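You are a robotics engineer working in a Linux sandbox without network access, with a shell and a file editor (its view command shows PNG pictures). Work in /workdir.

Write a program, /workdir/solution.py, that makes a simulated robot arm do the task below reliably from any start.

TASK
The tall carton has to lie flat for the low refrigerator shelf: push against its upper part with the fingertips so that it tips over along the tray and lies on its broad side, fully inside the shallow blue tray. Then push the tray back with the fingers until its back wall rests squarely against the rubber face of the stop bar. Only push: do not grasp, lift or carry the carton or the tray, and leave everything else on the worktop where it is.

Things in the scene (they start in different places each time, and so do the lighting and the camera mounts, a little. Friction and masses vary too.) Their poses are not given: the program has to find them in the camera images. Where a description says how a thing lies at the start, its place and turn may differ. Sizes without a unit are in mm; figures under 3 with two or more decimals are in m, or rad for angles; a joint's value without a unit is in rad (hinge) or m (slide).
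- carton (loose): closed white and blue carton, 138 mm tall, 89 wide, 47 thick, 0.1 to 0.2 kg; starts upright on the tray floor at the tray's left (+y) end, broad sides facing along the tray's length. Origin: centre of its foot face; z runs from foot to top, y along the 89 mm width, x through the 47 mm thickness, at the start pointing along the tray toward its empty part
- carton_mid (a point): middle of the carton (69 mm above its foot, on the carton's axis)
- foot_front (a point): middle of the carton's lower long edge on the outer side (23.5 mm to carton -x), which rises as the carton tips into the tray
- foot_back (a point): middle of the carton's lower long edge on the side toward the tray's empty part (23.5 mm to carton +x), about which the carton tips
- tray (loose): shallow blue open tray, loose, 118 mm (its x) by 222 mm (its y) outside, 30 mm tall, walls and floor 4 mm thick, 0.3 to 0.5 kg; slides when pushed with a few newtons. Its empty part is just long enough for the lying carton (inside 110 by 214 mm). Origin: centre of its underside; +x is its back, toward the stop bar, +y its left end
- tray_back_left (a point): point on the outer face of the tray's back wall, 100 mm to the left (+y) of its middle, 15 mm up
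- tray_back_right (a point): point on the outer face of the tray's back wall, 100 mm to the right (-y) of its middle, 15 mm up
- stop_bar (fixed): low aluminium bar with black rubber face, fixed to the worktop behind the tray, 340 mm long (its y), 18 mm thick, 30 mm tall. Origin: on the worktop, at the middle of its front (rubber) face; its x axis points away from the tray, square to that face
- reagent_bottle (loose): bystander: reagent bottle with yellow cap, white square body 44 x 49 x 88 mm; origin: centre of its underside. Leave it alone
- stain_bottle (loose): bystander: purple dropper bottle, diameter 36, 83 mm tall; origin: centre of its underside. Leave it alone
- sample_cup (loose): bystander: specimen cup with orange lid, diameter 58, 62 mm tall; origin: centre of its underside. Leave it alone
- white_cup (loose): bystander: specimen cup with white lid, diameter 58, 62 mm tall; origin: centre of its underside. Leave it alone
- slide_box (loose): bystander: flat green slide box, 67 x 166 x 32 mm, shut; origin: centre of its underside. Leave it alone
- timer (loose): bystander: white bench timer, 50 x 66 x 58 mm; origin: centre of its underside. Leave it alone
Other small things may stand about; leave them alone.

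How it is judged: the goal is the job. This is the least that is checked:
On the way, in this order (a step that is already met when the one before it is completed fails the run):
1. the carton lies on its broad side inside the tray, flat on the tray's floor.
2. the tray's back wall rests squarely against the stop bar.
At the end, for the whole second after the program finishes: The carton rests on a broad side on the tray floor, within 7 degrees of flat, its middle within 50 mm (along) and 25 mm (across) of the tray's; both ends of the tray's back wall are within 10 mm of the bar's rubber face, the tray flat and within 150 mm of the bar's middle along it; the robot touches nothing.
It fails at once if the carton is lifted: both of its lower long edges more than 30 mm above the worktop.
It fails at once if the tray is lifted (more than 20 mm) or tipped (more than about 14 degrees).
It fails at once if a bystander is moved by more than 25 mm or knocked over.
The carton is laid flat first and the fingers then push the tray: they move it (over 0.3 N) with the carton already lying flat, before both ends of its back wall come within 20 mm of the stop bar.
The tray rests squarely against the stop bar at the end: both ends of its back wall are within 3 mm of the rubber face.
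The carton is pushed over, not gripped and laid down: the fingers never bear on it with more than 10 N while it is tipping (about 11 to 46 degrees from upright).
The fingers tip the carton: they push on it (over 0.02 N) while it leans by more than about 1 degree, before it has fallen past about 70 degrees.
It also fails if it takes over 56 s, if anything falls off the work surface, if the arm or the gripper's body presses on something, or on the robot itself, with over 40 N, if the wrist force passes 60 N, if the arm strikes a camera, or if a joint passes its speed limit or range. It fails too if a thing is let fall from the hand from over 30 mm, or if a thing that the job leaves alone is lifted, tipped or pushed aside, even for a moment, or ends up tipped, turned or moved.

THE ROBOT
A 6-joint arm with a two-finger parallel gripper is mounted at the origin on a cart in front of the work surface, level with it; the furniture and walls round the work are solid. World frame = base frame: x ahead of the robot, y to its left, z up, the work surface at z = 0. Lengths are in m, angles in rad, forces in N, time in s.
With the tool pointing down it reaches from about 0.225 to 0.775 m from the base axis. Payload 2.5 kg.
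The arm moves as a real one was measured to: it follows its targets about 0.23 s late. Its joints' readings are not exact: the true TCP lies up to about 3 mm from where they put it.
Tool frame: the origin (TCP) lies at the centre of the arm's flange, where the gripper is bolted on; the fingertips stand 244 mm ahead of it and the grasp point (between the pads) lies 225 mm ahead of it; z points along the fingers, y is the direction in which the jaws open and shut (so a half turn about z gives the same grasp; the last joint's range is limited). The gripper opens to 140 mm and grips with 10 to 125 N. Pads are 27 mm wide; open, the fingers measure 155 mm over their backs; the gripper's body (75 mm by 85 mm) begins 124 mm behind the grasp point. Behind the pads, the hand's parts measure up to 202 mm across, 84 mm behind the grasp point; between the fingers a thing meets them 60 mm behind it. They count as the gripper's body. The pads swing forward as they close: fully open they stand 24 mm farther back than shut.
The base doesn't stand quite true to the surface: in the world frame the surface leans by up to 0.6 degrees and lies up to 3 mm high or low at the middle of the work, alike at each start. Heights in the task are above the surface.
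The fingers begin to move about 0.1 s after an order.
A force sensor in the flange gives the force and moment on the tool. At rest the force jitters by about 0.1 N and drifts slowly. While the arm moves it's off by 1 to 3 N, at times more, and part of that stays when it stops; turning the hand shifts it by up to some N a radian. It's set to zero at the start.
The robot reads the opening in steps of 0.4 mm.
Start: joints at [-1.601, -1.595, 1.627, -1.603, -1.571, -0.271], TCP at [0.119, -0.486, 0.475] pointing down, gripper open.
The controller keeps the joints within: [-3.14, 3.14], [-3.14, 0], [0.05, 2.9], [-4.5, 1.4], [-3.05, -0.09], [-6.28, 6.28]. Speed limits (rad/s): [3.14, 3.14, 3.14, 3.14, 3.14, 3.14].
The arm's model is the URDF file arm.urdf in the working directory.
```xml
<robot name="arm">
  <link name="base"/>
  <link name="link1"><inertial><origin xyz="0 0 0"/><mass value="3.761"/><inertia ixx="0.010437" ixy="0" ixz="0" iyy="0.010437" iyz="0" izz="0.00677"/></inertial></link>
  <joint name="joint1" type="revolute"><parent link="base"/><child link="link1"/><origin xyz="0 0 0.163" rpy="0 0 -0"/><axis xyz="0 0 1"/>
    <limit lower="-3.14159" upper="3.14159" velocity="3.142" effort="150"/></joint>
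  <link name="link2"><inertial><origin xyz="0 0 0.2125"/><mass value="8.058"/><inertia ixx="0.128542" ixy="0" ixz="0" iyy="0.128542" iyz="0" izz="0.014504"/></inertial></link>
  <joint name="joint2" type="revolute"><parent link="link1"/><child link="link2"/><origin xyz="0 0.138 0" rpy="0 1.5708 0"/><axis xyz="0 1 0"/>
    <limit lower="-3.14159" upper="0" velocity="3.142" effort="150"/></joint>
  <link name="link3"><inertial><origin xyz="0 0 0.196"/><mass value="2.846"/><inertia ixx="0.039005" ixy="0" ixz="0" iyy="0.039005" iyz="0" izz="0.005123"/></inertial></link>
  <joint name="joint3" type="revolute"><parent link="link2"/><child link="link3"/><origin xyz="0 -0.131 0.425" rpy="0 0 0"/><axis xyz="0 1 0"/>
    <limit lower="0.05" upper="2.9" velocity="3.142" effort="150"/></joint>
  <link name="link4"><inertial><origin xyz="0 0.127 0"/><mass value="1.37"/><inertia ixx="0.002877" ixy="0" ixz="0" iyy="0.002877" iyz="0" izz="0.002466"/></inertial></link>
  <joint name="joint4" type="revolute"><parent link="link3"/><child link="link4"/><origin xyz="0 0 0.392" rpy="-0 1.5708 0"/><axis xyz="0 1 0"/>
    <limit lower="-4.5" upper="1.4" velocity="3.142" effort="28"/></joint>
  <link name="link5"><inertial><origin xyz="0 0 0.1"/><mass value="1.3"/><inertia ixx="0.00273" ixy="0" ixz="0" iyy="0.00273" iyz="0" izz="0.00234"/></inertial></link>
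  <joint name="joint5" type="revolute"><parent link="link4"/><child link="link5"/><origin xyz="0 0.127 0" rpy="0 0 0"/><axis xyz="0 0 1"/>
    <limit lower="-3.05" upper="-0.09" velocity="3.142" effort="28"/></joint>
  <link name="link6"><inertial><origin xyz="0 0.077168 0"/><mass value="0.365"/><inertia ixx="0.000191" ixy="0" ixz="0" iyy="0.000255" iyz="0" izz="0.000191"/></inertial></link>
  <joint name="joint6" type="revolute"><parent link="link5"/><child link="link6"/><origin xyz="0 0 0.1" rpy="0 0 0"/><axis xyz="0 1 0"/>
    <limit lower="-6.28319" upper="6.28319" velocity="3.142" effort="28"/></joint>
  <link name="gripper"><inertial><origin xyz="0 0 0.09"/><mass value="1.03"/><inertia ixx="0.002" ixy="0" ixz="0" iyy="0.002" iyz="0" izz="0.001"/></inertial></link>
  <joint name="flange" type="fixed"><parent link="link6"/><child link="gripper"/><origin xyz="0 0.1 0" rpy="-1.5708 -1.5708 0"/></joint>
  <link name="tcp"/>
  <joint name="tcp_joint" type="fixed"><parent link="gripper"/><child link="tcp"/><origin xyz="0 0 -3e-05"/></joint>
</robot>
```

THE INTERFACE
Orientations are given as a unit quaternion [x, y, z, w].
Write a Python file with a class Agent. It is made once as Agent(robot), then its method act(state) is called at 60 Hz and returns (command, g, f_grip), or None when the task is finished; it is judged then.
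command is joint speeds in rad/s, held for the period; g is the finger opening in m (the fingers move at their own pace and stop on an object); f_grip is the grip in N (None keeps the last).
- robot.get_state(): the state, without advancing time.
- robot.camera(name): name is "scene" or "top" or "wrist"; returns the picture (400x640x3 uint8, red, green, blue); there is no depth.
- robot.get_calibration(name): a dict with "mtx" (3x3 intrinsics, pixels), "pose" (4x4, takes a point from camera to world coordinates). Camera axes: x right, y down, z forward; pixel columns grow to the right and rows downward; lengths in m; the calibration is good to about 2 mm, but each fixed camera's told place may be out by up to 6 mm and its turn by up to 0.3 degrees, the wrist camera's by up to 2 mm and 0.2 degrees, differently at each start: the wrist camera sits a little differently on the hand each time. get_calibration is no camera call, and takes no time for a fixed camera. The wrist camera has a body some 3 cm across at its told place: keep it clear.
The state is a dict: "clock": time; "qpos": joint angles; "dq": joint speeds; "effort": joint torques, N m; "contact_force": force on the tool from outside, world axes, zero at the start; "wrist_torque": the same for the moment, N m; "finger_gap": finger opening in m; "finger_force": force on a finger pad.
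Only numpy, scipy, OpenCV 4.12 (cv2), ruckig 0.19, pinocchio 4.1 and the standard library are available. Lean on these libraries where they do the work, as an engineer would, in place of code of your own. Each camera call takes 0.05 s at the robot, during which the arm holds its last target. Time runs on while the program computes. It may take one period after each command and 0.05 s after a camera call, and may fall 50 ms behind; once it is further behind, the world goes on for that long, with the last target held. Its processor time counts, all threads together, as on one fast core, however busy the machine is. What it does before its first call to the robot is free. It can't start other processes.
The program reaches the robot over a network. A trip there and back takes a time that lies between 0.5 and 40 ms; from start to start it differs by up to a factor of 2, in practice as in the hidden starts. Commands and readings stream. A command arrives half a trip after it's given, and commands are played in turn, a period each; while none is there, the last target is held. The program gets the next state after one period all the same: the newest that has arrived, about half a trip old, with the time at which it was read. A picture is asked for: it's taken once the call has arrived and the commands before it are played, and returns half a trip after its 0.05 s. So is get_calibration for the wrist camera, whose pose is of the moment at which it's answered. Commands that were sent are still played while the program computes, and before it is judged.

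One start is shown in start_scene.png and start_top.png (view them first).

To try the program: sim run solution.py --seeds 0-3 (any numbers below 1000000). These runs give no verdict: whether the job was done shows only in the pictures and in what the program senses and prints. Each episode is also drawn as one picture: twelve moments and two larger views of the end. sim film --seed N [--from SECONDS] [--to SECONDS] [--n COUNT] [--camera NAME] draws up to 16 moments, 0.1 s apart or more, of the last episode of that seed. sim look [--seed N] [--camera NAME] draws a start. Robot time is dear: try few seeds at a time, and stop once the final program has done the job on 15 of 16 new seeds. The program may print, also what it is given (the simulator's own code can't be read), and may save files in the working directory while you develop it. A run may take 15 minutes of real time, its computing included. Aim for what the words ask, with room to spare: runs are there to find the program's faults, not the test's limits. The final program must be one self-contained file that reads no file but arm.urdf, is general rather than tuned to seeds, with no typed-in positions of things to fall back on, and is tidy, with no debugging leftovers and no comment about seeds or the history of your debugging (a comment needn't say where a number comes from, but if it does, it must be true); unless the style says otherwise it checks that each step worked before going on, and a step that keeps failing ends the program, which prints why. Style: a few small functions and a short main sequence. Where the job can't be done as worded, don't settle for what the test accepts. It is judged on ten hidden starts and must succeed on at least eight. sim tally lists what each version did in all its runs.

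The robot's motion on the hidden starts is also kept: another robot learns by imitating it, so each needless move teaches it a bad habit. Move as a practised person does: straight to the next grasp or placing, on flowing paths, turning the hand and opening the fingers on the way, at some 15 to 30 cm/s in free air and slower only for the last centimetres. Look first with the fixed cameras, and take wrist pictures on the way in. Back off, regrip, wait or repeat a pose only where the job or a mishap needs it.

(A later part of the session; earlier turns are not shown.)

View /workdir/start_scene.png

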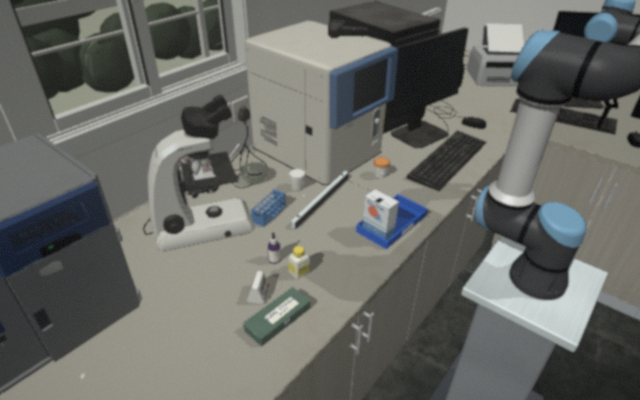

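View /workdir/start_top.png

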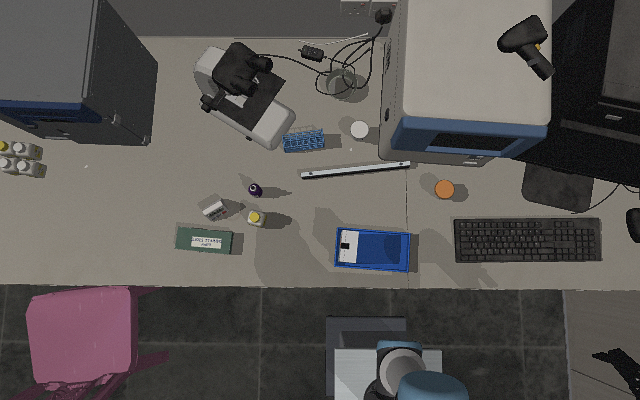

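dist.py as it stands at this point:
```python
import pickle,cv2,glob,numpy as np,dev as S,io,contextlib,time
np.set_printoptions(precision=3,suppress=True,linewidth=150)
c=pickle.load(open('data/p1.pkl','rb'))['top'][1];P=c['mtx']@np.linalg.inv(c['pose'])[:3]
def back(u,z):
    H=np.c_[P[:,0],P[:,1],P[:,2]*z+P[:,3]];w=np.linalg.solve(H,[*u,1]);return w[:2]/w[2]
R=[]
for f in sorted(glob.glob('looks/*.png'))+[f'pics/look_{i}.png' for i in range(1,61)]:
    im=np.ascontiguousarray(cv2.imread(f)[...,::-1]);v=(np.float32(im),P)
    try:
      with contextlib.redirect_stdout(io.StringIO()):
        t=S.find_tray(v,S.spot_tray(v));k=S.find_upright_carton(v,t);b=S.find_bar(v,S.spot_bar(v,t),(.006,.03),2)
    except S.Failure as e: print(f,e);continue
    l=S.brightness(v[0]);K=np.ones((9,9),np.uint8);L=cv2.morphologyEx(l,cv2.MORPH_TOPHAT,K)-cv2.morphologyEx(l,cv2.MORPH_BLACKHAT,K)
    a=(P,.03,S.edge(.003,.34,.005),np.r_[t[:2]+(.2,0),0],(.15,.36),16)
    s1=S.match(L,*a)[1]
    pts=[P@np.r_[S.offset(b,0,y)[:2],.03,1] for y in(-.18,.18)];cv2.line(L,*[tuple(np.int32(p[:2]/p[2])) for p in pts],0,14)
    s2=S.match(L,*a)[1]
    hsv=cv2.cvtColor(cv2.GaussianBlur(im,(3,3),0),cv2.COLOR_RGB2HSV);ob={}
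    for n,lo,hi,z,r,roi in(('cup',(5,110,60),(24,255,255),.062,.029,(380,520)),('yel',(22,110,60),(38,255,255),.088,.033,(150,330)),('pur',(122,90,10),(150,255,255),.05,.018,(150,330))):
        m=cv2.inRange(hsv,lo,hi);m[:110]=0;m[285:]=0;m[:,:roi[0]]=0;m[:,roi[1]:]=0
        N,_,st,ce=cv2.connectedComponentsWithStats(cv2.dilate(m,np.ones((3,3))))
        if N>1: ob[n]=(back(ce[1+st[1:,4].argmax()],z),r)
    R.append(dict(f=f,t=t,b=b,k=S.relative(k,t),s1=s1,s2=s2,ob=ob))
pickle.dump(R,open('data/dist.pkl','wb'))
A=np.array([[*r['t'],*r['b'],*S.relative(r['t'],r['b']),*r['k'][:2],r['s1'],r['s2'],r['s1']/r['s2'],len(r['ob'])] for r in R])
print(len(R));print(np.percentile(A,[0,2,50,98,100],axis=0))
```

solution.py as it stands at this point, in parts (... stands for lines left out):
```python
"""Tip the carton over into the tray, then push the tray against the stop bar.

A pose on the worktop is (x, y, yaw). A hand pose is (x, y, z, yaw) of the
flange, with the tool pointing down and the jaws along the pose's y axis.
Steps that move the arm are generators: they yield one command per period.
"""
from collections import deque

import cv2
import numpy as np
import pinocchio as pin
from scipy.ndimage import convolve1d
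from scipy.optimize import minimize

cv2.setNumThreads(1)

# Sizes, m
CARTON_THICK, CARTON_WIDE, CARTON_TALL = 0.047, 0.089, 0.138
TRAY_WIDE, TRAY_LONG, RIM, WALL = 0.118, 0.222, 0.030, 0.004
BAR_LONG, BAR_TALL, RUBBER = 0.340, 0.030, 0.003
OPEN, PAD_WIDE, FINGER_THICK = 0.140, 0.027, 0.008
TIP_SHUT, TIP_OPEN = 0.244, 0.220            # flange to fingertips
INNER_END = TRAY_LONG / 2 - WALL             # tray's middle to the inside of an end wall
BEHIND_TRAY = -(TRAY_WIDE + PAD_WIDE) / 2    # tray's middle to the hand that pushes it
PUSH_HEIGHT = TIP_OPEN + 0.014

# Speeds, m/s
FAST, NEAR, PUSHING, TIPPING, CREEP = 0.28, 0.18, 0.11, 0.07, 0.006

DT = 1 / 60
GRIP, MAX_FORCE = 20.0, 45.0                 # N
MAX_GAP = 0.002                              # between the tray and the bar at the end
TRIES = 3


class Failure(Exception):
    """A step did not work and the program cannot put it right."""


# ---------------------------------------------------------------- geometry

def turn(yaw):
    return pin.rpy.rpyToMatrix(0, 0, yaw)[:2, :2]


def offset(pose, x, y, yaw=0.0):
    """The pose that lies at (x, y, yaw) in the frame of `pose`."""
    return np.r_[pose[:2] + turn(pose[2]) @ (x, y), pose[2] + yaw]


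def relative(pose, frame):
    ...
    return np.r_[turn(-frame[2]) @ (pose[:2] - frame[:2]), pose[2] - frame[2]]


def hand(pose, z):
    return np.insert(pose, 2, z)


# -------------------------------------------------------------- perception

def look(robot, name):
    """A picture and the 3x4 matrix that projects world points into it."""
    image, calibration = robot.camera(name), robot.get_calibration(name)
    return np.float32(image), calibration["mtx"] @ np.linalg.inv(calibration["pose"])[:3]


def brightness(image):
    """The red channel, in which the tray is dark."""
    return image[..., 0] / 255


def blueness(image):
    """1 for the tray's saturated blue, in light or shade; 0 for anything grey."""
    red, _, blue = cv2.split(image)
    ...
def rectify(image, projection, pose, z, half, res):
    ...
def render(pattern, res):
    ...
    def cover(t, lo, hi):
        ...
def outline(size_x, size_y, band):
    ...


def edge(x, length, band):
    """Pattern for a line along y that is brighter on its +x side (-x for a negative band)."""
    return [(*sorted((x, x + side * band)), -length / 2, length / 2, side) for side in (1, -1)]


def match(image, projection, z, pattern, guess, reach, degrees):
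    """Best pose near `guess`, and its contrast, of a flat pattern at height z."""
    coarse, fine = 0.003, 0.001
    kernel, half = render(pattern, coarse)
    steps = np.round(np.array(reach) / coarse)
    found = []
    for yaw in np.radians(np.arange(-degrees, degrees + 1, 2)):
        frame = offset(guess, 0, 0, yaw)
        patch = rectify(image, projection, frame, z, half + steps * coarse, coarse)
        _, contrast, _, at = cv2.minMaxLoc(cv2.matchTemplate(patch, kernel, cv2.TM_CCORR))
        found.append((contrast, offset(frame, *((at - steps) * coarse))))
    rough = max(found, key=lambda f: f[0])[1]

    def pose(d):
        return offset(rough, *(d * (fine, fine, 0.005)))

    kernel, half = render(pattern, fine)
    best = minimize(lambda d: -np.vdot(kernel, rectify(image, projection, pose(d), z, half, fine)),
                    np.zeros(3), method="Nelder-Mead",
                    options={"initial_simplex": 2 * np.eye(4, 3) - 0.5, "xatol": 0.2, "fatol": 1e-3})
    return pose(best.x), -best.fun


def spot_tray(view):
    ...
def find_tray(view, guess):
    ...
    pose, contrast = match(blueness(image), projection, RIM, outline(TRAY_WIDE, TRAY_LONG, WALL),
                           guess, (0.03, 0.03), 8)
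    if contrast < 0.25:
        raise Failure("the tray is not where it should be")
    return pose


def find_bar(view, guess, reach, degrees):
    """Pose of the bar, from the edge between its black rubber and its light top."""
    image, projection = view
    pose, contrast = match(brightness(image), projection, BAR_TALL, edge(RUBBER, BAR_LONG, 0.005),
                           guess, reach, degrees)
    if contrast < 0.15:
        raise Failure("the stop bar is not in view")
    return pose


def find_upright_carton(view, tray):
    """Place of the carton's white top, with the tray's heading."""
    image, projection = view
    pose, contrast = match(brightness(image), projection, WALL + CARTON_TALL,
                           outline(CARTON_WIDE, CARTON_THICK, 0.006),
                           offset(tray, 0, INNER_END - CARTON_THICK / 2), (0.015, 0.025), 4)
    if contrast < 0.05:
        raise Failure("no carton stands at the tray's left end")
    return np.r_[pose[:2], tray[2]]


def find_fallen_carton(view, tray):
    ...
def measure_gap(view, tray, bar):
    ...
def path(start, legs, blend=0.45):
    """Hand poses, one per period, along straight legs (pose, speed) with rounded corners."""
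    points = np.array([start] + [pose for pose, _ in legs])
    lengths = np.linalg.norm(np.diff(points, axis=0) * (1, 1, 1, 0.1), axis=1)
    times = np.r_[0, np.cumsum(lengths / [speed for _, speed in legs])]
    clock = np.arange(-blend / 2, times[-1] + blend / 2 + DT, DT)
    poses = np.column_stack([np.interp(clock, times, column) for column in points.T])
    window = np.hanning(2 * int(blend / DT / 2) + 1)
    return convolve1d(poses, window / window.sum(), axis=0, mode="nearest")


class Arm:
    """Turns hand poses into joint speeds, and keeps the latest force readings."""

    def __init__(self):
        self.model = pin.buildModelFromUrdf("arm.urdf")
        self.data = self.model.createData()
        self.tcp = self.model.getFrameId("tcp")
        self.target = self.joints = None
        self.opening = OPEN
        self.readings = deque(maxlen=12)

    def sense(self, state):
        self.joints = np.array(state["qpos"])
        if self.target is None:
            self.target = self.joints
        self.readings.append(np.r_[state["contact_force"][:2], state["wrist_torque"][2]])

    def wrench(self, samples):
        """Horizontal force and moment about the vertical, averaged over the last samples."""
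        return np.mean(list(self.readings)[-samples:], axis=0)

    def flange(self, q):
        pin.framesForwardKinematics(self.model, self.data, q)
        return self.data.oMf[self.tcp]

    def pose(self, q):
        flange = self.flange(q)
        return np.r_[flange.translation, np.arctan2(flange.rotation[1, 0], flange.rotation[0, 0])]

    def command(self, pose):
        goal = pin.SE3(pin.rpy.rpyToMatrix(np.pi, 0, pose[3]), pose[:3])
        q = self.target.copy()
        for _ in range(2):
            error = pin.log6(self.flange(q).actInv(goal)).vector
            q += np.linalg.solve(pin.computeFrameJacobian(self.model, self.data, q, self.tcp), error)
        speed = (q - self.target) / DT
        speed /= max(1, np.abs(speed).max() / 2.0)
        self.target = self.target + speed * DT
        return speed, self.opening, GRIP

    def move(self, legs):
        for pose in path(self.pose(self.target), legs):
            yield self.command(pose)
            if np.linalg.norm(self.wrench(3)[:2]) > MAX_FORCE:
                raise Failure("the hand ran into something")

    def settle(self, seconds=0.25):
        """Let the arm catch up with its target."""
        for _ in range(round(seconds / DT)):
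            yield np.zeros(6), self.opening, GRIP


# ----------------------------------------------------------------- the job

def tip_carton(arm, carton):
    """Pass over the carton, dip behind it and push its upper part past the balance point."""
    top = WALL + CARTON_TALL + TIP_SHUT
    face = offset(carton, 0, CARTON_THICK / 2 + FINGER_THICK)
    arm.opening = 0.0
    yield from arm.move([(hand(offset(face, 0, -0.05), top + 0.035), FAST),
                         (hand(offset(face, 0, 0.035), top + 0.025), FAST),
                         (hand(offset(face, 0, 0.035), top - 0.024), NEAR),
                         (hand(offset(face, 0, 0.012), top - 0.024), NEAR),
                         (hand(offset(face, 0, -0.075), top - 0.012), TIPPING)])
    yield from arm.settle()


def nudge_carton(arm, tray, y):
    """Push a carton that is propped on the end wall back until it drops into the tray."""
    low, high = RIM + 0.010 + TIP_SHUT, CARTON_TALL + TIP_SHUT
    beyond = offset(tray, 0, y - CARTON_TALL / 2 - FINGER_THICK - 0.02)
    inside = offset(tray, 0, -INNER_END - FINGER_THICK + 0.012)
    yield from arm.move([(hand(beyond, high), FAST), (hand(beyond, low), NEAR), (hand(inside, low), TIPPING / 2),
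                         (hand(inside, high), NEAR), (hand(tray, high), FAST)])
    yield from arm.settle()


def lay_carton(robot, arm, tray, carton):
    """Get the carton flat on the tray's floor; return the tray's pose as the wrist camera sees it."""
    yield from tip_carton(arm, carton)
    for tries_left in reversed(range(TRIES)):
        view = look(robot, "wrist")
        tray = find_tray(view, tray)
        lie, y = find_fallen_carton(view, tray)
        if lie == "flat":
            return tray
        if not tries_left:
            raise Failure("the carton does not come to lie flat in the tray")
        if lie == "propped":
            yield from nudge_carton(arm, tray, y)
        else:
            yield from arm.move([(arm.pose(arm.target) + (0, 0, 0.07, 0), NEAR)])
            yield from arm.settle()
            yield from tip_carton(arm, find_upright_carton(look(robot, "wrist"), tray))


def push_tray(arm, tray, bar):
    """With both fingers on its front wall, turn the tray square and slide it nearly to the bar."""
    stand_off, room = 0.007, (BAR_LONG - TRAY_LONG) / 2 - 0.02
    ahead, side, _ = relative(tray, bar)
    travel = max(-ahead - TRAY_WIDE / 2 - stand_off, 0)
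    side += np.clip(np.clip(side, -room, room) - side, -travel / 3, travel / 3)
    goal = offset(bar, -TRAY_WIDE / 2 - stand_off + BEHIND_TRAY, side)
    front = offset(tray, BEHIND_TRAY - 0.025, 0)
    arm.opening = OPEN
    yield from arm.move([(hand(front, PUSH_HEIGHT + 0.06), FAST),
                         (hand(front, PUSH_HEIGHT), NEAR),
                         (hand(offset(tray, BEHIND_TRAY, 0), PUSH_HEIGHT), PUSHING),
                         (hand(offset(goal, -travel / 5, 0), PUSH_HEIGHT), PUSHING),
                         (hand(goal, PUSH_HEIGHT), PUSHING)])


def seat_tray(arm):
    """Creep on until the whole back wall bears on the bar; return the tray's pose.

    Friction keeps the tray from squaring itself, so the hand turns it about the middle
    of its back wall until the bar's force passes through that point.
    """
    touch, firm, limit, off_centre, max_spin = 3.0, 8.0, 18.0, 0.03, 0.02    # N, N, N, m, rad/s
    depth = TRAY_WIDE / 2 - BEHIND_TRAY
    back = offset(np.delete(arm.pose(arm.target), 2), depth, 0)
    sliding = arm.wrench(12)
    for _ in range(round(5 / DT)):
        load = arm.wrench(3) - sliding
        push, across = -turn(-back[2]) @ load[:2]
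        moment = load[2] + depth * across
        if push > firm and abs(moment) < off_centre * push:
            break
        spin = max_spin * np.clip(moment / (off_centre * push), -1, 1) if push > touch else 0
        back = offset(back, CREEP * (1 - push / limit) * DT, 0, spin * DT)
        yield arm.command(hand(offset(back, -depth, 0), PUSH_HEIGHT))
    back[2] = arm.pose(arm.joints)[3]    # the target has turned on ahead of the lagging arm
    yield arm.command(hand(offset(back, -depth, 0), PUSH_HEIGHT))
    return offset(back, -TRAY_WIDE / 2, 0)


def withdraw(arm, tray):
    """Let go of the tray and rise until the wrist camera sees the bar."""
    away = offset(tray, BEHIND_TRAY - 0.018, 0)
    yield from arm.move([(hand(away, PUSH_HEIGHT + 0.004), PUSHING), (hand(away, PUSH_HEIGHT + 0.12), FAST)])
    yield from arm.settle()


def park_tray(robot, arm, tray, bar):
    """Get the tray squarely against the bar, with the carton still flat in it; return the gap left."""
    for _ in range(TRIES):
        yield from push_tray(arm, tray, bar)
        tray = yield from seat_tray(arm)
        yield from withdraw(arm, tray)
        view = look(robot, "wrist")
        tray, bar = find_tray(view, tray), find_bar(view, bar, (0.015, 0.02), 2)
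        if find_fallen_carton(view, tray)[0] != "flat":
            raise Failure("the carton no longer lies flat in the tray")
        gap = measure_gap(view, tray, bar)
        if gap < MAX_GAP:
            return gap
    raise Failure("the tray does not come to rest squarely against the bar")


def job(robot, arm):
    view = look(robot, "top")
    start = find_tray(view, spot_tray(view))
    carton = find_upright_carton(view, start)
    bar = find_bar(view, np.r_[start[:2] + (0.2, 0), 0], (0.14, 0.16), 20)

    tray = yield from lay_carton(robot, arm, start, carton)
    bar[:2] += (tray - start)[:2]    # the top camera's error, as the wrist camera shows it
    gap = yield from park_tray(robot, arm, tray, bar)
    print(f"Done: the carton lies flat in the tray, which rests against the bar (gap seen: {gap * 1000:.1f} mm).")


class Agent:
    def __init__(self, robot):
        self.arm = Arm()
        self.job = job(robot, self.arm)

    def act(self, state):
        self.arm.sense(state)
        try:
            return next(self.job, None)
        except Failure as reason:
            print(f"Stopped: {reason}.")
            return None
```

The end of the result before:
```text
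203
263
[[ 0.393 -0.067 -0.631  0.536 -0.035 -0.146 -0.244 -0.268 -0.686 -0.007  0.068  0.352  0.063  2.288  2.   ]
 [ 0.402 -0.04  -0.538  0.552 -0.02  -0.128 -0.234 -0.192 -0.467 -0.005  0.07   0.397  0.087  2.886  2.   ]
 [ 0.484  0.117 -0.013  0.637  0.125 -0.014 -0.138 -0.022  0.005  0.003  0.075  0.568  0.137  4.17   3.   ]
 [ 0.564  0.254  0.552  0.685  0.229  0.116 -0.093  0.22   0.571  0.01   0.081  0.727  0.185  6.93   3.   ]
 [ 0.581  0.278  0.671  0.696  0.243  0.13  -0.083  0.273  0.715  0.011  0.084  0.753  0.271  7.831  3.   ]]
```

```bash
cd /workdir; python - <<'E'
s=open('dev.py').read()
def cut(a,b,new):
    global s
    i=s.index(a);j=s.index(b,i) if b else len(s)
    s=s[:i]+new+s[j:]
cut('A pose on the worktop','Steps that','''A pose on the worktop is (x, y, yaw). A hand pose is (x, y, yaw, fingertip height,
opening), with the tool pointing down and the jaws along the pose's y axis.
''')
cut('OPEN, PAD_WIDE','# Speeds','''PAD_WIDE, TIP_SHUT, TIP_OPEN = 0.027, 0.244, 0.220    # TIP: from the flange to the fingertips
INNER_END = TRAY_LONG / 2 - WALL                      # tray's middle to the inside of an end wall
ROOM = (BAR_LONG - TRAY_LONG) / 2                     # tray's middle to the bar's, without overhang

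# Finger openings for pushing the carton, an end wall and the front wall; fingertip heights, m
NARROW, MEDIUM, OPEN = 0.030, 0.085, 0.140
LOW, HIGH = 0.014, 0.130
ACROSS = -np.pi / 2                                   # the hand's turn with its jaws across the tray

''')
cut('GRIP, MAX_FORCE','TRIES','''GRIP, MAX_FORCE = 20.0, 45.0                          # N
MAX_GAP = 0.002                                       # between the tray and the bar at the end, m
''')
cut('def hand(','# ----------------------------------------------------------','''def hand(pose, height, opening):
    return np.r_[pose, height, opening]


def at_front(tray, clear=0.0, height=LOW):
    """Hand pose with both fingers `clear` away from the tray's front wall."""
    return hand(offset(tray, -(TRAY_WIDE + PAD_WIDE) / 2 - clear, 0), height, OPEN)


def at_end(tray, end, clear=0.0, height=LOW):
    """Hand pose with both fingers `clear` away from the left (end = 1) or right (-1) end wall."""
    return hand(offset(tray, 0, end * ((TRAY_LONG + PAD_WIDE) / 2 + clear), ACROSS), height, MEDIUM)


def steer(tray, bar, goal, heading, curvature, skew):
    """Poses that a pushed tray can follow while it turns square to the bar.

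    In the bar's frame it is pushed along `heading` until it is level with the point `goal`.
    It makes for that point, but never moves more than `skew` off the way its pushed wall faces.
    """
    pose, poses = relative(tray, bar), [tray]
    while (rest := turn(-heading) @ (goal - pose[:2]))[0] > 1e-4:
        step = min(rest[0], 0.005)
        pose[2] -= np.clip(pose[2], -step * curvature, step * curvature)
        course = np.clip(np.arctan2(rest[1], rest[0]), pose[2] - skew, pose[2] + skew)
        pose[:2] += turn(heading) @ (step, step * np.tan(course))
        poses.append(offset(bar, *pose))
    return poses


def route_back(tray, bar):
    """Tray poses up to a few millimetres from the bar, edging in from the bar's ends."""
    x, y, yaw = relative(tray, bar)
    goal = np.array([-TRAY_WIDE / 2 - 0.007, np.clip(y, 0.02 - ROOM, ROOM - 0.02)])
    return steer(tray, bar, goal, 0.0, abs(yaw) / max(0.8 * (goal[0] - x), 0.01), skew=0.5)


def route_along(tray, bar, end):
    """Tray poses, pushed at one end, up to where the bar is behind its whole length."""
    goal = np.array([relative(tray, bar)[0], end * ROOM / 2])
    return steer(tray, bar, goal, -end * np.pi / 2, curvature=6.0, skew=0.0)


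''')
s=s.replace('''    pose, contrast = match(lines, projection, BAR_TALL, edge(RUBBER, BAR_LONG, 0.005),
                           np.r_[tray[:2] + (0.2, 0), 0], (0.15, 0.36), 16)
    return pose
''','''    behind = np.r_[tray[:2] + (0.2, 0), 0]
    return match(lines, projection, BAR_TALL, edge(RUBBER, BAR_LONG, 0.005), behind, (0.15, 0.36), 16)[0]
''')
s=s.replace("def find_bar(view, guess, reach, degrees):","def find_bar(view, guess):").replace('''                           guess, reach, degrees)
    print('bar''','''                           guess, (0.015, 0.03), 2)
    print('bar''')
s=s.replace('''    if contrast < 0.15:
        raise Failure("the stop''','''    if contrast < 0.1:
        raise Failure("the stop''')
s=s.replace('''"""Place of the carton's white top, with the tray's heading."""''','''"""Place (x, y) of the carton in the tray's frame, from its white top."""''').replace("return np.r_[pose[:2], tray[2]]","return relative(pose, tray)[:2]")
s=s.replace('''def brightness(image):
''','''def brightness(image):
    """The red channel, in which the tray is dark."""
''')
s=s.replace("* (1, 1, 1, 0.1), axis=1)","* (1, 1, 0.2, 1, 0), axis=1)    # 1 rad counts as 0.2 m")
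cut('class Arm',None,'''class Arm:
    """Turns hand poses into joint speeds, and keeps the latest readings."""

    def __init__(self):
        self.model = pin.buildModelFromUrdf("arm.urdf")
        self.data = self.model.createData()
        self.tcp = self.model.getFrameId("tcp")
        self.joints = None                  # as read
        self.target = self.pose = None      # joint angles and hand pose, as commanded
        self.readings = deque(maxlen=12)

    def sense(self, state):
        self.joints = np.array(state["qpos"])
        self.readings.append(np.r_[state["contact_force"][:2], state["wrist_torque"][2]])
        if self.target is None:
            x, y, z = self.flange(self.joints).translation
            self.target, self.pose = self.joints, hand((x, y, self.yaw()), z - TIP_OPEN, OPEN)

    def wrench(self, samples):
        """Horizontal force and moment about the vertical, averaged over the last samples."""
        return np.mean(list(self.readings)[-samples:], axis=0)

    def flange(self, q):
        pin.framesForwardKinematics(self.model, self.data, q)
        return self.data.oMf[self.tcp]

    def yaw(self):
        """The hand's heading as read, which lags behind the commanded one."""
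        return pin.rpy.matrixToRpy(self.flange(self.joints).rotation)[2]

    def command(self, pose):
        x, y, yaw, height, opening = self.pose = pose
        fingers = TIP_SHUT - (TIP_SHUT - TIP_OPEN) * (opening / OPEN) ** 2.5    # they swing back on arcs
        goal = pin.SE3(pin.rpy.rpyToMatrix(np.pi, 0, yaw), np.array([x, y, height + fingers]))
        q = self.target.copy()
        for _ in range(2):
            error = pin.log6(self.flange(q).actInv(goal)).vector
            q += np.linalg.solve(pin.computeFrameJacobian(self.model, self.data, q, self.tcp), error)
        speed = (q - self.target) / DT
        speed /= max(1, np.abs(speed).max() / MAX_JOINT_SPEED)
        self.target = self.target + speed * DT
        return speed, min(opening, OPEN), GRIP

    def move(self, legs, settle=0.0):
        """Follow the legs, then give the arm `settle` seconds to catch up."""
        poses = path(self.pose, legs)
        for pose in [*poses] + [poses[-1]] * round(settle / DT):
            yield self.command(pose)
            if np.linalg.norm(self.wrench(3)[:2]) > MAX_FORCE:
                raise Failure("the hand ran into something")


# ----------------------------------------------------------------- the job

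def tip_carton(arm, carton):
    """Pass over the carton, dip behind it and push its upper part past the balance point."""
    def behind(clear, above_top):
        return hand(offset(carton, 0, (CARTON_THICK + PAD_WIDE) / 2 + clear, ACROSS),
                    WALL + CARTON_TALL + above_top, NARROW)

    yield from arm.move([(behind(-0.07, 0.035), FAST), (behind(0.035, 0.025), FAST), (behind(0.035, -0.024), NEAR),
                         (behind(0.012, -0.024), NEAR), (behind(-0.075, -0.012), SLOW)], settle=0.25)


def nudge_carton(arm, tray, y):
    """Push a carton that is propped on the end wall back until it drops into the tray."""
    def against(end, height):
        return hand(offset(tray, 0, end - PAD_WIDE / 2, ACROSS), height, NARROW)

    beyond, inside, low = y - CARTON_TALL / 2 - 0.02, 0.012 - INNER_END, RIM + 0.010
    yield from arm.move([(against(beyond, HIGH), FAST), (against(beyond, low), NEAR), (against(inside, low), SLOW / 2),
                         (against(inside, HIGH), NEAR), (against(0.04, HIGH), FAST)], settle=0.25)


def lay_carton(robot, arm, tray, place):
    """Get the carton flat on the tray's floor; return the tray's pose as the wrist camera sees it."""
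    yield from tip_carton(arm, offset(tray, *place))
    for tries_left in reversed(range(TRIES)):
        view = look(robot, "wrist")
        tray = find_tray(view, tray)
        lie, y = find_fallen_carton(view, tray)
        if lie == "flat":
            return tray
        if not tries_left:
            raise Failure("the carton does not come to lie flat in the tray")
        if lie == "propped":
            yield from nudge_carton(arm, tray, y)
        else:
            yield from arm.move([(arm.pose + (0, 0, 0, 0.05, 0), NEAR)])
            yield from tip_carton(arm, offset(tray, *place))


def slide_tray(arm, tray, bar):
    """Push the tray along the bar by its outer end wall, and go on to above its front wall."""
    end = np.sign(relative(tray, bar)[1])
    route = route_along(tray, bar, end)
    yield from arm.move([(at_end(tray, end, 0.016, 0.09), FAST), (at_end(tray, end, 0.016, LOW + 0.015), NEAR),
                         (at_end(tray, end, 0.016), SLOW), (at_end(tray, end), SLOW),
                         *((at_end(pose, end), PUSHING) for pose in route[1:])])
    tray = route[-1]
    yield from arm.move([(at_end(tray, end, 0.015, 0.09), NEAR), (at_front(tray, 0.025, 0.11), FAST)], settle=0.15)
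    return tray


def push_tray(arm, route):
    """Come down before the tray's front wall and push it along the route with both fingers."""
    above = at_front(route[0], 0.025, min(arm.pose[3], 0.09))
    yield from arm.move([(above, FAST), (at_front(route[0], 0.025), NEAR),
                         *((at_front(pose), PUSHING) for pose in route)])


def seat_tray(arm):
    """Creep on until the whole back wall bears on the bar; return the tray's pose.

    Friction keeps the tray from squaring itself, so the hand turns it about the middle
    of its back wall until the bar's force passes through that point.
    """
    touch, firm, limit, off_centre, max_spin = 3.0, 8.0, 18.0, 0.03, 0.02    # N, N, N, m, rad/s
    depth = TRAY_WIDE + PAD_WIDE / 2
    back = offset(arm.pose[:3], depth, 0)
    sliding = arm.wrench(12)
    for _ in range(round(5 / DT)):
        load = arm.wrench(3) - sliding
        push, across = -turn(-back[2]) @ load[:2]
        moment = load[2] + depth * across
        arm.dbg.append(np.r_[push, moment, back])  #D
        if push > firm and abs(moment) < off_centre * push:
            break
        spin = max_spin * np.clip(moment / (off_centre * push), -1, 1) if push > touch else 0
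        back = offset(back, CREEP * (1 - push / limit) * DT, 0, spin * DT)
        yield arm.command(at_front(offset(back, -TRAY_WIDE / 2, 0)))
    back[2] = arm.yaw()    # take back the turn that the arm has not made yet
    tray = offset(back, -TRAY_WIDE / 2, 0)
    yield arm.command(at_front(tray))
    return tray


def park_tray(robot, arm, tray, bar):
    """Get the tray squarely against the bar, with the carton still flat in it; return the gap left."""
    for _ in range(TRIES):
        if abs(relative(route_back(tray, bar)[-1], bar)[1]) > ROOM - 0.01:
            print('slide from', relative(tray, bar))  #D
            tray = yield from slide_tray(arm, tray, bar)
            print('predicted', tray)  #D
            tray = find_tray(look(robot, "wrist"), tray)
        print('push from', relative(tray, bar))  #D
        yield from push_tray(arm, route_back(tray, bar))
        tray = yield from seat_tray(arm)
        print('seated', relative(tray, bar), len(arm.dbg) * DT)  #D
        yield from arm.move([(at_front(tray, 0.018, LOW + 0.004), PUSHING), (at_front(tray, 0.018, HIGH), FAST)],
                            settle=0.25)
        view = look(robot, "wrist")
        tray, bar = find_tray(view, tray), find_bar(view, bar)
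        if find_fallen_carton(view, tray)[0] != "flat":
            raise Failure("the carton no longer lies flat in the tray")
        gap = measure_gap(view, tray, bar)
        if gap < MAX_GAP and abs(relative(tray, bar)[1]) < ROOM + 0.01:
            return gap
    raise Failure("the tray does not come to rest squarely against the bar")


def job(robot, arm):
    view = look(robot, "top")
    start = find_tray(view, spot_tray(view))
    place = find_upright_carton(view, start)
    bar = find_bar(view, spot_bar(view, start))

    tray = yield from lay_carton(robot, arm, start, place)
    bar[:2] += (tray - start)[:2]    # the top camera's error, as the wrist camera shows it
    gap = yield from park_tray(robot, arm, tray, bar)
    print(f"Done: the carton lies flat in the tray, which rests against the bar (gap seen: {gap * 1000:.1f} mm).")


class Agent:
    def __init__(self, robot):
        self.arm = Arm()
        self.arm.dbg = []  #D
        self.job = job(robot, self.arm)

    def act(self, state):
        self.arm.sense(state)
        try:
            return next(self.job, None)
        except Failure as reason:
            print(f"Stopped: {reason}.")
            return None
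''')
s=s.replace("PUSHING, TIPPING, CREEP = 0.28, 0.18, 0.11, 0.07, 0.006","PUSHING, SLOW, CREEP = 0.28, 0.18, 0.12, 0.07, 0.006\nMAX_JOINT_SPEED = 2.4                                 # rad/s")
open('dev.py','w').write(s)
E
cat > plan.py <<'E'
import pickle,numpy as np,dev as S,cv2
from scipy.signal import lfilter
np.set_printoptions(precision=3,suppress=True,linewidth=170)
R=pickle.load(open('data/dist.pkl','rb'))
def rect_d(p,pose,hx,hy):
    q=np.abs(S.relative(np.r_[p,0],pose)[:2])-(hx,hy);return np.hypot(*np.maximum(q,0))+min(q.max(),0)
out=[]
for r in R:
    t,b=r['t'],r['b'];a=S.Arm();a.sense(dict(qpos=[-1.601,-1.595,1.627,-1.603,-1.571,-0.271],contact_force=np.zeros(3),wrist_torque=np.zeros(3)))
    L=[];V=[];Q=[]
    def run(g):
        n=len(L)
        for c in g: L.append(a.pose.copy());V.append(np.abs(c[0]).max());Q.append(a.target)
        return n
    run(S.tip_carton(a,S.offset(t,*r['k'][:2])));trays=[];ev=[]
    slide=abs(S.relative(S.route_back(t,b)[-1],b)[1])>S.ROOM-.01
    if slide:
        e=np.sign(S.relative(t,b)[1]);trays+=S.route_along(t,b,e);ev.append((run(S.slide_tray(a,t,b)),t));t=trays[-1]
    rt=S.route_back(t,b);trays+=rt;ev.append((run(S.push_tray(a,rt)),t))
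    L=np.array(L);k=S.DT/.13;F=lfilter([k],[1,k-1],L-L[0],axis=0)+L[0]
    hs=[];cl=[]
    for n,tp in ev:
        d=np.array([min(rect_d(S.offset(p[:3],sx*.0135,sy*(p[4]/2+w))[:2],tp,.059,.111) for sx in(1,-1) for sy in(1,-1) for w in (0,.008)) for p in F[n:n+220]]);z=F[n:n+220,3]
        i=np.argmax(z<.038);cl.append(d[i]);hs.append(z[i+np.argmax(d[i:]<0.002)])
    low=[p for p in F[::3] if p[3]<.095]
    dt=min(rect_d(c,p,.059,.111)-rad for c,rad in r['ob'].values() for p in trays)
    d0=min(rect_d(c,trays[0],.059,.111)-rad for c,rad in r['ob'].values())
    df=min(rect_d(c,p[:3],.018,p[4]/2+.015)-rad for c,rad in r['ob'].values() for p in low)
    cg=min(-S.relative(S.offset(p,.059,y),b)[0] for p in trays[:len(trays)-len(rt)+1] for y in(.111,-.111))
    fin=S.relative(rt[-1],b)
    out.append([slide,d0,dt,df,cg,abs(fin[1]),abs(fin[2]),min(cl),max(hs),max(V),np.max(np.array(Q)[:,2]),len(L)/60,min(p[0] for p in trays),min(p[1] for p in trays)])
O=np.array(out);print('slide d0 dtray dfing corner side yaw clear contact_z vmax q3 T xmin ymin');print(O[:,0].mean());print(np.percentile(O,[0,2,10,50,98,100],axis=0))
idx=list(np.argsort(O[:,2])[:8])+list(np.argsort(O[:,3])[:8])
for i in idx: print(R[i]['f'],O[i,:4],S.relative(R[i]['t'],R[i]['b']))
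ims=[cv2.resize(cv2.imread(R[i]['f'])[110:300,190:510],None,fx=1.5,fy=1.5) for i in idx]
cv2.imwrite('m.png',np.vstack([np.hstack(ims[i:i+4]) for i in range(0,16,4)]))
E
python plan.py
```

View /workdir/m.png

```text
slide d0 dtray dfing corner side yaw clear contact_z vmax q3 T xmin ymin
0.42585551330798477
[[ 0.     0.023 -0.019 -0.016  0.013  0.     0.     0.015  0.016  0.98   2.029  7.767  0.393 -0.067]
 [ 0.     0.033  0.014  0.003  0.027  0.004  0.     0.015  0.016  0.995  2.072  7.908  0.402 -0.04 ]
 [ 0.     0.055  0.042  0.03   0.032  0.023  0.     0.015  0.016  1.034  2.131  8.17   0.428  0.006]
 [ 0.     0.114  0.096  0.12   0.057  0.03   0.     0.023  0.016  1.399  2.274  9.     0.483  0.084]
 [ 1.     0.196  0.166  0.228  0.158  0.045  0.     0.023  0.016  1.576  2.497 13.279  0.562  0.202]
 [ 1.     0.227  0.182  0.261  0.168  0.048  0.     0.023  0.016  1.625  2.524 13.967  0.581  0.265]]
looks/379.png [ 0.     0.067 -0.019  0.036] [-0.23  -0.064 -0.037]
looks/331.png [ 1.     0.068 -0.014  0.049] [-0.144  0.108 -0.055]
pics/look_12.png [ 1.     0.075 -0.002  0.05 ] [-0.203  0.25   0.011]
looks/377.png [1.    0.072 0.004 0.03 ] [-0.126  0.227  0.104]
looks/327.png [1.    0.028 0.01  0.009] [-0.13  -0.175 -0.231]
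looks/412.png [0.    0.054 0.012 0.063] [-0.156 -0.04  -0.401]
looks/354.png [0.    0.074 0.02  0.063] [-0.177  0.06  -0.333]
pics/look_19.png [1.    0.058 0.02  0.047] [-0.133  0.273  0.128]
looks/471.png [ 1.     0.03   0.03  -0.016] [-0.109 -0.103  0.164]
looks/465.png [ 1.     0.039  0.039 -0.007] [-0.164  0.171  0.078]
pics/look_10.png [ 1.     0.043  0.043 -0.004] [-0.114  0.181  0.097]
looks/320.png [ 1.     0.045  0.045 -0.002] [-0.131 -0.109 -0.122]
looks/305.png [ 1.     0.046  0.046 -0.001] [-0.144  0.225 -0.011]
pics/look_58.png [1.    0.048 0.048 0.002] [-0.093  0.066  0.002]
looks/384.png [1.    0.023 0.023 0.006] [-0.124 -0.099 -0.311]
pics/look_9.png [1.    0.043 0.043 0.009] [-0.14  -0.097  0.116]
```

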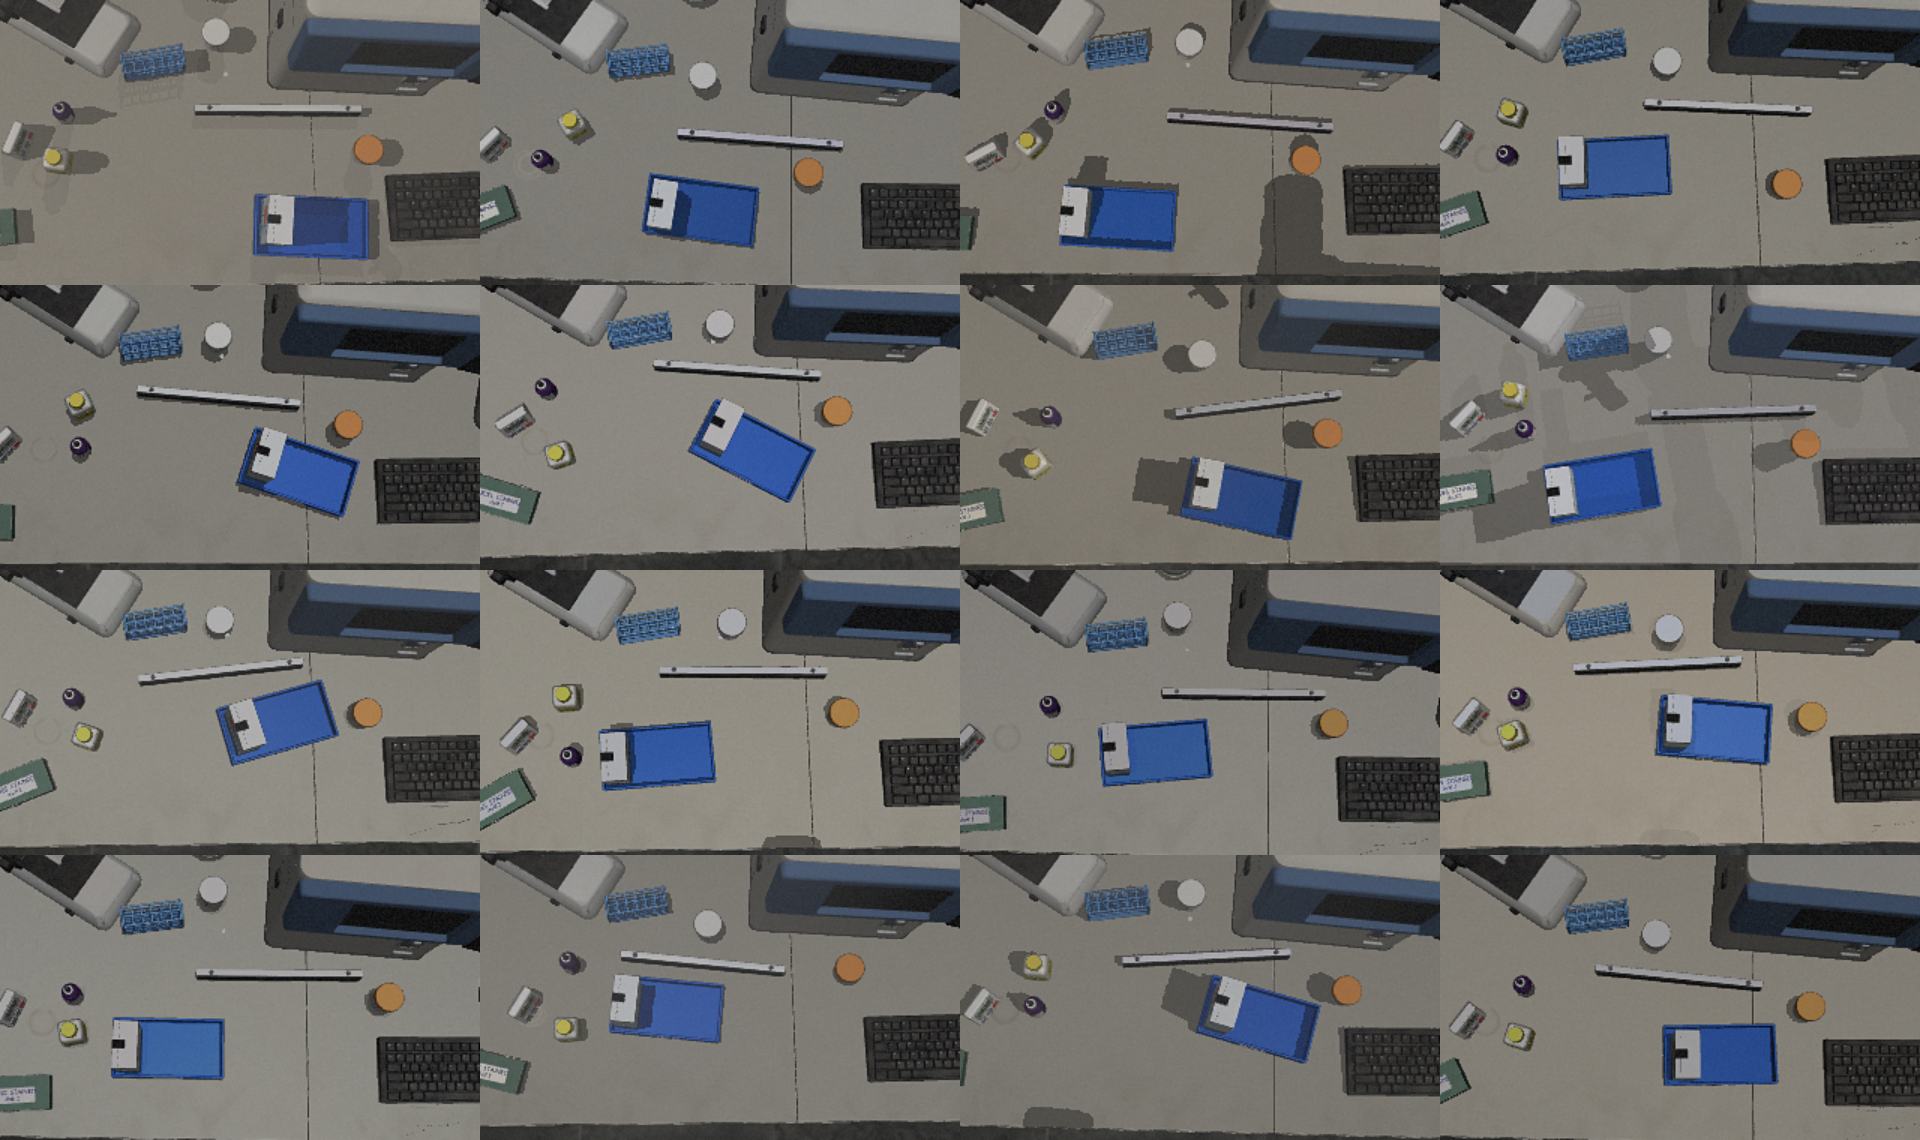

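```bash
cd /workdir; python - <<'E'
s=open('dev.py').read()
def cut(a,b,new):
    global s
    i=s.index(a);j=s.index(b,i) if b else len(s)
    s=s[:i]+new+s[j:]
s=s.replace("0.030, 0.085, 0.140","0.030, 0.070, 0.140")
cut('def turn(','def offset','''def turn(yaw):
    return pin.rpy.rpyToMatrix(0, 0, yaw)[:2, :2]


''')
cut('def at_end','# -------------------------------------------------------------- perception','''def at_end(tray, way, clear=0.0, height=LOW):
    """Hand pose `clear` away from the left end wall: inside it to push left (way = 1), else outside."""
    wall = INNER_END if way > 0 else TRAY_LONG / 2
    return hand(offset(tray, 0, wall - way * (PAD_WIDE / 2 + clear), ACROSS), height, MEDIUM)


def distances(points, tray):
    """How far each point lies outside the tray's outline."""
    beyond = np.abs((points - tray[:2]) @ turn(tray[2])) - (TRAY_WIDE / 2, TRAY_LONG / 2)
    return np.linalg.norm(np.maximum(beyond, 0), axis=1)


# ---------------------------------------------------------------- planning

def steer(tray, bar, goal, heading, curvature, skew):
    """Poses that a pushed tray can follow while it turns square to the bar.

    In the bar's frame it is pushed along `heading` until it is level with the point `goal`.
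    It makes for that point, but never moves more than `skew` off the way its pushed wall faces.
    """
    pose, poses, axes = relative(tray, bar), [tray], turn(heading)
    while (rest := (goal - pose[:2]) @ axes)[0] > 1e-4:
        step = min(rest[0], 0.008)
        pose[2] -= np.clip(pose[2], -step * curvature, step * curvature)
        course = np.clip(np.arctan2(rest[1], rest[0]), pose[2] - skew, pose[2] + skew)
        pose[:2] += axes @ (step, step * np.tan(course))
        poses.append(offset(bar, *pose))
    return poses


def route_back(tray, bar, side):
    """Route to a few millimetres before the bar, as near as it gets to y = side along it."""
    x, _, yaw = relative(tray, bar)
    goal = np.array([-TRAY_WIDE / 2 - 0.007, side])
    return steer(tray, bar, goal, 0.0, abs(yaw) / max(0.8 * (goal[0] - x), 0.01), skew=0.5)


def route_along(tray, bar, side):
    """Route along the bar to y = side; none if the push back gets near enough by itself."""
    if abs(relative(route_back(tray, bar, side)[-1], bar)[1] - side) < 0.014:
        return [tray]
    x, y, _ = relative(tray, bar)
    return steer(tray, bar, np.array([x, side]), np.sign(side - y) * np.pi / 2, curvature=5.5, skew=0.0)


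def choose_side(tray, bar, obstacles):
    """The nearest place along the bar that the tray reaches with room to spare, if possible without overhang."""
    nearest = np.clip(relative(tray, bar)[1], 0.02 - ROOM, ROOM - 0.02)
    sides = sorted(nearest + 0.007 * np.arange(-16, 17), key=lambda side: (abs(side) > ROOM, abs(side - nearest)))

    @cache
    def clearance(side):
        along = route_along(tray, bar, side)
        return min(distances(obstacles, pose).min(initial=1.0) for pose in along + route_back(along[-1], bar, side))

    for wanted, overhang in ((0.025, -0.01), (0.015, 0.0), (0.008, 0.0), (0.008, 0.05)):
        for side in sides:
            if abs(side) < ROOM + overhang and clearance(side) > wanted:
                return side
    raise Failure("something stands between the tray and the bar")


''')
s=s.replace("sorted(nearest + 0.007 * np.arange(-16, 17), key=lambda side: (abs(side) > ROOM, abs(side - nearest)))","sorted(nearest + 0.007 * np.arange(-20, 21), key=lambda side: abs(side - nearest))")
s=s.replace("from collections import deque\n","from collections import deque\nfrom functools import cache\n")
cut('def find_upright_carton','def find_upright_carton','''def find_obstacles(view, tray):
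    """Points (x, y) on the outlines of the coloured lids, caps and boxes round the tray."""
    image, projection = view
    res, half, lid_height = 0.003, (0.39, 0.6), 0.06
    patch = cv2.blur(rectify(image, projection, tray, lid_height, half, res), (2, 2))
    coloured = np.uint8(np.ptp(patch, axis=2) > 0.33 * (patch.max(axis=2) + 25))
    coloured = cv2.morphologyEx(coloured, cv2.MORPH_OPEN, np.ones((3, 3), np.uint8))
    contours, _ = cv2.findContours(coloured, cv2.RETR_EXTERNAL, cv2.CHAIN_APPROX_NONE)
    points = (np.vstack(contours)[:, 0] * res - half) @ turn(tray[2]).T + tray[:2]
    return points[distances(points, tray) > 0.016]


''')
s=s.replace("cv2.blur(rectify(image, projection, tray, lid_height, half, res), (2, 2))","rectify(image, projection, tray, lid_height, half, res)")
cut('def slide_tray','def push_tray','''def slide_tray(arm, route):
    """Push the tray along the route by its left end wall, and go on to above its front wall."""
    start, end = route[0], route[-1]
    way = np.sign(relative(end, start)[1])
    yield from arm.move([(at_end(start, way, 0.011, 0.11), FAST), (at_end(start, way, 0.011, LOW + 0.015), NEAR),
                         (at_end(start, way, 0.011), SLOW), (at_end(start, way), SLOW),
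                         *((at_end(pose, way), PUSHING) for pose in route[1:])])
    yield from arm.move([(at_end(end, way, 0.012, 0.10), NEAR), (at_front(end, 0.025, 0.11), FAST)], settle=0.15)


''')
s=s.replace("def park_tray(robot, arm, tray, bar):","def park_tray(robot, arm, tray, bar, obstacles):")
cut("        if abs(relative(route_back(tray, bar)[-1]","        tray = yield from seat_tray",'''        side = choose_side(tray, bar, obstacles)
        along = route_along(tray, bar, side)
        print('side', side, 'from', relative(tray, bar), 'slide to', along[-1] if len(along) > 1 else None)  #D
        if len(along) > 1:
            yield from slide_tray(arm, along)
            tray = find_tray(look(robot, "wrist"), along[-1])
        yield from push_tray(arm, route_back(tray, bar, side))
''')
s=s.replace("abs(relative(tray, bar)[1]) < ROOM + 0.01:\n            return gap","abs(relative(tray, bar)[1] - side) < 0.028:\n            return relative(tray, bar)[1], gap")
s=s.replace('''"""Get the tray squarely against the bar, with the carton still flat in it; return the gap left."""''','''"""Get the tray squarely against the bar; return its place along the bar and the gap left."""''')
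cut("    bar = find_bar(view, spot_bar","class Agent",'''    bar = find_bar(view, spot_bar(view, start))
    obstacles = find_obstacles(view, start)

    tray = yield from lay_carton(robot, arm, start, place)
    shift = (tray - start) * (1, 1, 0)    # the top camera's error, as the wrist camera shows it
    side, gap = yield from park_tray(robot, arm, tray, bar + shift, obstacles + shift[:2])
    print(f"Done: the carton lies flat and the tray rests against the bar, {side * 1000:.0f} mm from its middle "
          f"(gap seen: {gap * 1000:.1f} mm).")


''')
open('dev.py','w').write(s)
p=open('plan.py').read()
i=p.index("    slide=abs(");j=p.index("    L=np.array(L)")
p=p[:i]+'''    im=np.float32(cv2.imread(r['f'])[...,::-1]);t0=time.process_time();ob=S.find_obstacles((im,P),t);t1=time.process_time()
    try: side=S.choose_side(t,b,ob)
    except S.Failure as e: print(r['f'],e);side=0
    TT.append((t1-t0,time.process_time()-t1,len(ob)))
    al=S.route_along(t,b,side);slide=len(al)>1;trays+=al
    if slide: ev.append((run(S.slide_tray(a,al)),t,np.sign(S.relative(al[-1],t)[1])));t=al[-1]
    rt=S.route_back(t,b,side);trays+=rt;ev.append((run(S.push_tray(a,rt)),t,0))
'''+p[j:]
p=p.replace("out=[]","out=[];TT=[];IN=[];import time;c=pickle.load(open('data/p1.pkl','rb'))['top'][1];P=c['mtx']@np.linalg.inv(c['pose'])[:3]")
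p=p.replace("    for n,tp in ev:\n","""    for n,tp,w in ev:
        if w>0:
            y=np.array([S.relative(p[:3],tp)[1] for p in F[n:n+200]]);z=F[n:n+200,3]
            IN.append((y[np.argmax(z<.058)]-.0135,.107-.0135-y[np.argmax(z<.037)],z[np.argmax(y>.107-.0135-.002)]));continue
""").replace("p[:3],.018,p[4]/2+.015","p[:3],.0135,p[4]/2+.012")
p+="\nprint(np.percentile(TT,[50,95,100],axis=0));print('inside',np.percentile(IN,[0,100],axis=0));print([(R[i]['f'],O[i,5].round(3)) for i in np.argsort(-O[:,5])[:5]])"
open('plan.py','w').write(p)
E
python plan.py
```

```text
slide d0 dtray dfing corner side yaw clear contact_z vmax q3 T xmin ymin
0.3916349809885932
[[ 0.     0.023  0.01   0.002  0.013  0.     0.     0.011  0.016  1.273  2.01   7.767  0.393 -0.067]
 [ 0.     0.033  0.024  0.035  0.027  0.004  0.     0.011  0.016  1.308  2.067  7.904  0.402 -0.04 ]
 [ 0.     0.055  0.045  0.078  0.032  0.022  0.     0.011  0.016  1.351  2.132  8.17   0.428  0.006]
 [ 0.     0.114  0.1    0.15   0.057  0.039  0.     0.023  0.016  1.429  2.272  8.9    0.483  0.088]
 [ 1.     0.196  0.166  0.233  0.158  0.052  0.     0.024  0.016  1.564  2.491 13.21   0.563  0.202]
 [ 1.     0.227  0.182  0.266  0.168  0.063  0.     0.024  0.016  1.599  2.524 13.883  0.581  0.265]]
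looks/327.png [1.    0.028 0.01  0.115] [-0.13  -0.175 -0.231]
looks/377.png [1.    0.072 0.014 0.041] [-0.126  0.227  0.104]
pics/look_12.png [1.    0.075 0.015 0.064] [-0.203  0.25   0.011]
looks/331.png [0.    0.068 0.02  0.077] [-0.144  0.108 -0.055]
looks/384.png [1.    0.023 0.023 0.128] [-0.124 -0.099 -0.311]
looks/347.png [0.    0.036 0.024 0.079] [-0.178  0.06   0.26 ]
looks/304.png [0.    0.024 0.024 0.067] [-0.12   0.053 -0.281]
looks/487.png [1.    0.025 0.025 0.164] [-0.156 -0.193 -0.245]
looks/465.png [1.    0.039 0.039 0.002] [-0.164  0.171  0.078]
pics/look_10.png [1.    0.043 0.043 0.005] [-0.114  0.181  0.097]
looks/305.png [1.    0.046 0.046 0.008] [-0.144  0.225 -0.011]
pics/look_17.png [1.    0.037 0.037 0.024] [-0.13   0.12   0.378]
looks/311.png [1.    0.063 0.063 0.025] [-0.099  0.139 -0.169]
pics/look_37.png [1.    0.068 0.068 0.034] [-0.141  0.12   0.209]
pics/look_51.png [1.    0.071 0.071 0.037] [-0.1    0.09   0.105]
looks/451.png [1.    0.077 0.051 0.039] [-0.083  0.237 -0.106]
[[  0.021   0.002 206.   ]
 [  0.023   0.004 267.9  ]
 [  0.028   0.071 706.   ]]
inside [[0.068 0.011 0.016]
 [0.068 0.011 0.016]]
[('looks/331.png', np.float64(0.063)), ('looks/340.png', np.float64(0.053)), ('pics/look_9.png', np.float64(0.052)), ('looks/362.png', np.float64(0.052)), ('looks/449.png', np.float64(0.052))]
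```

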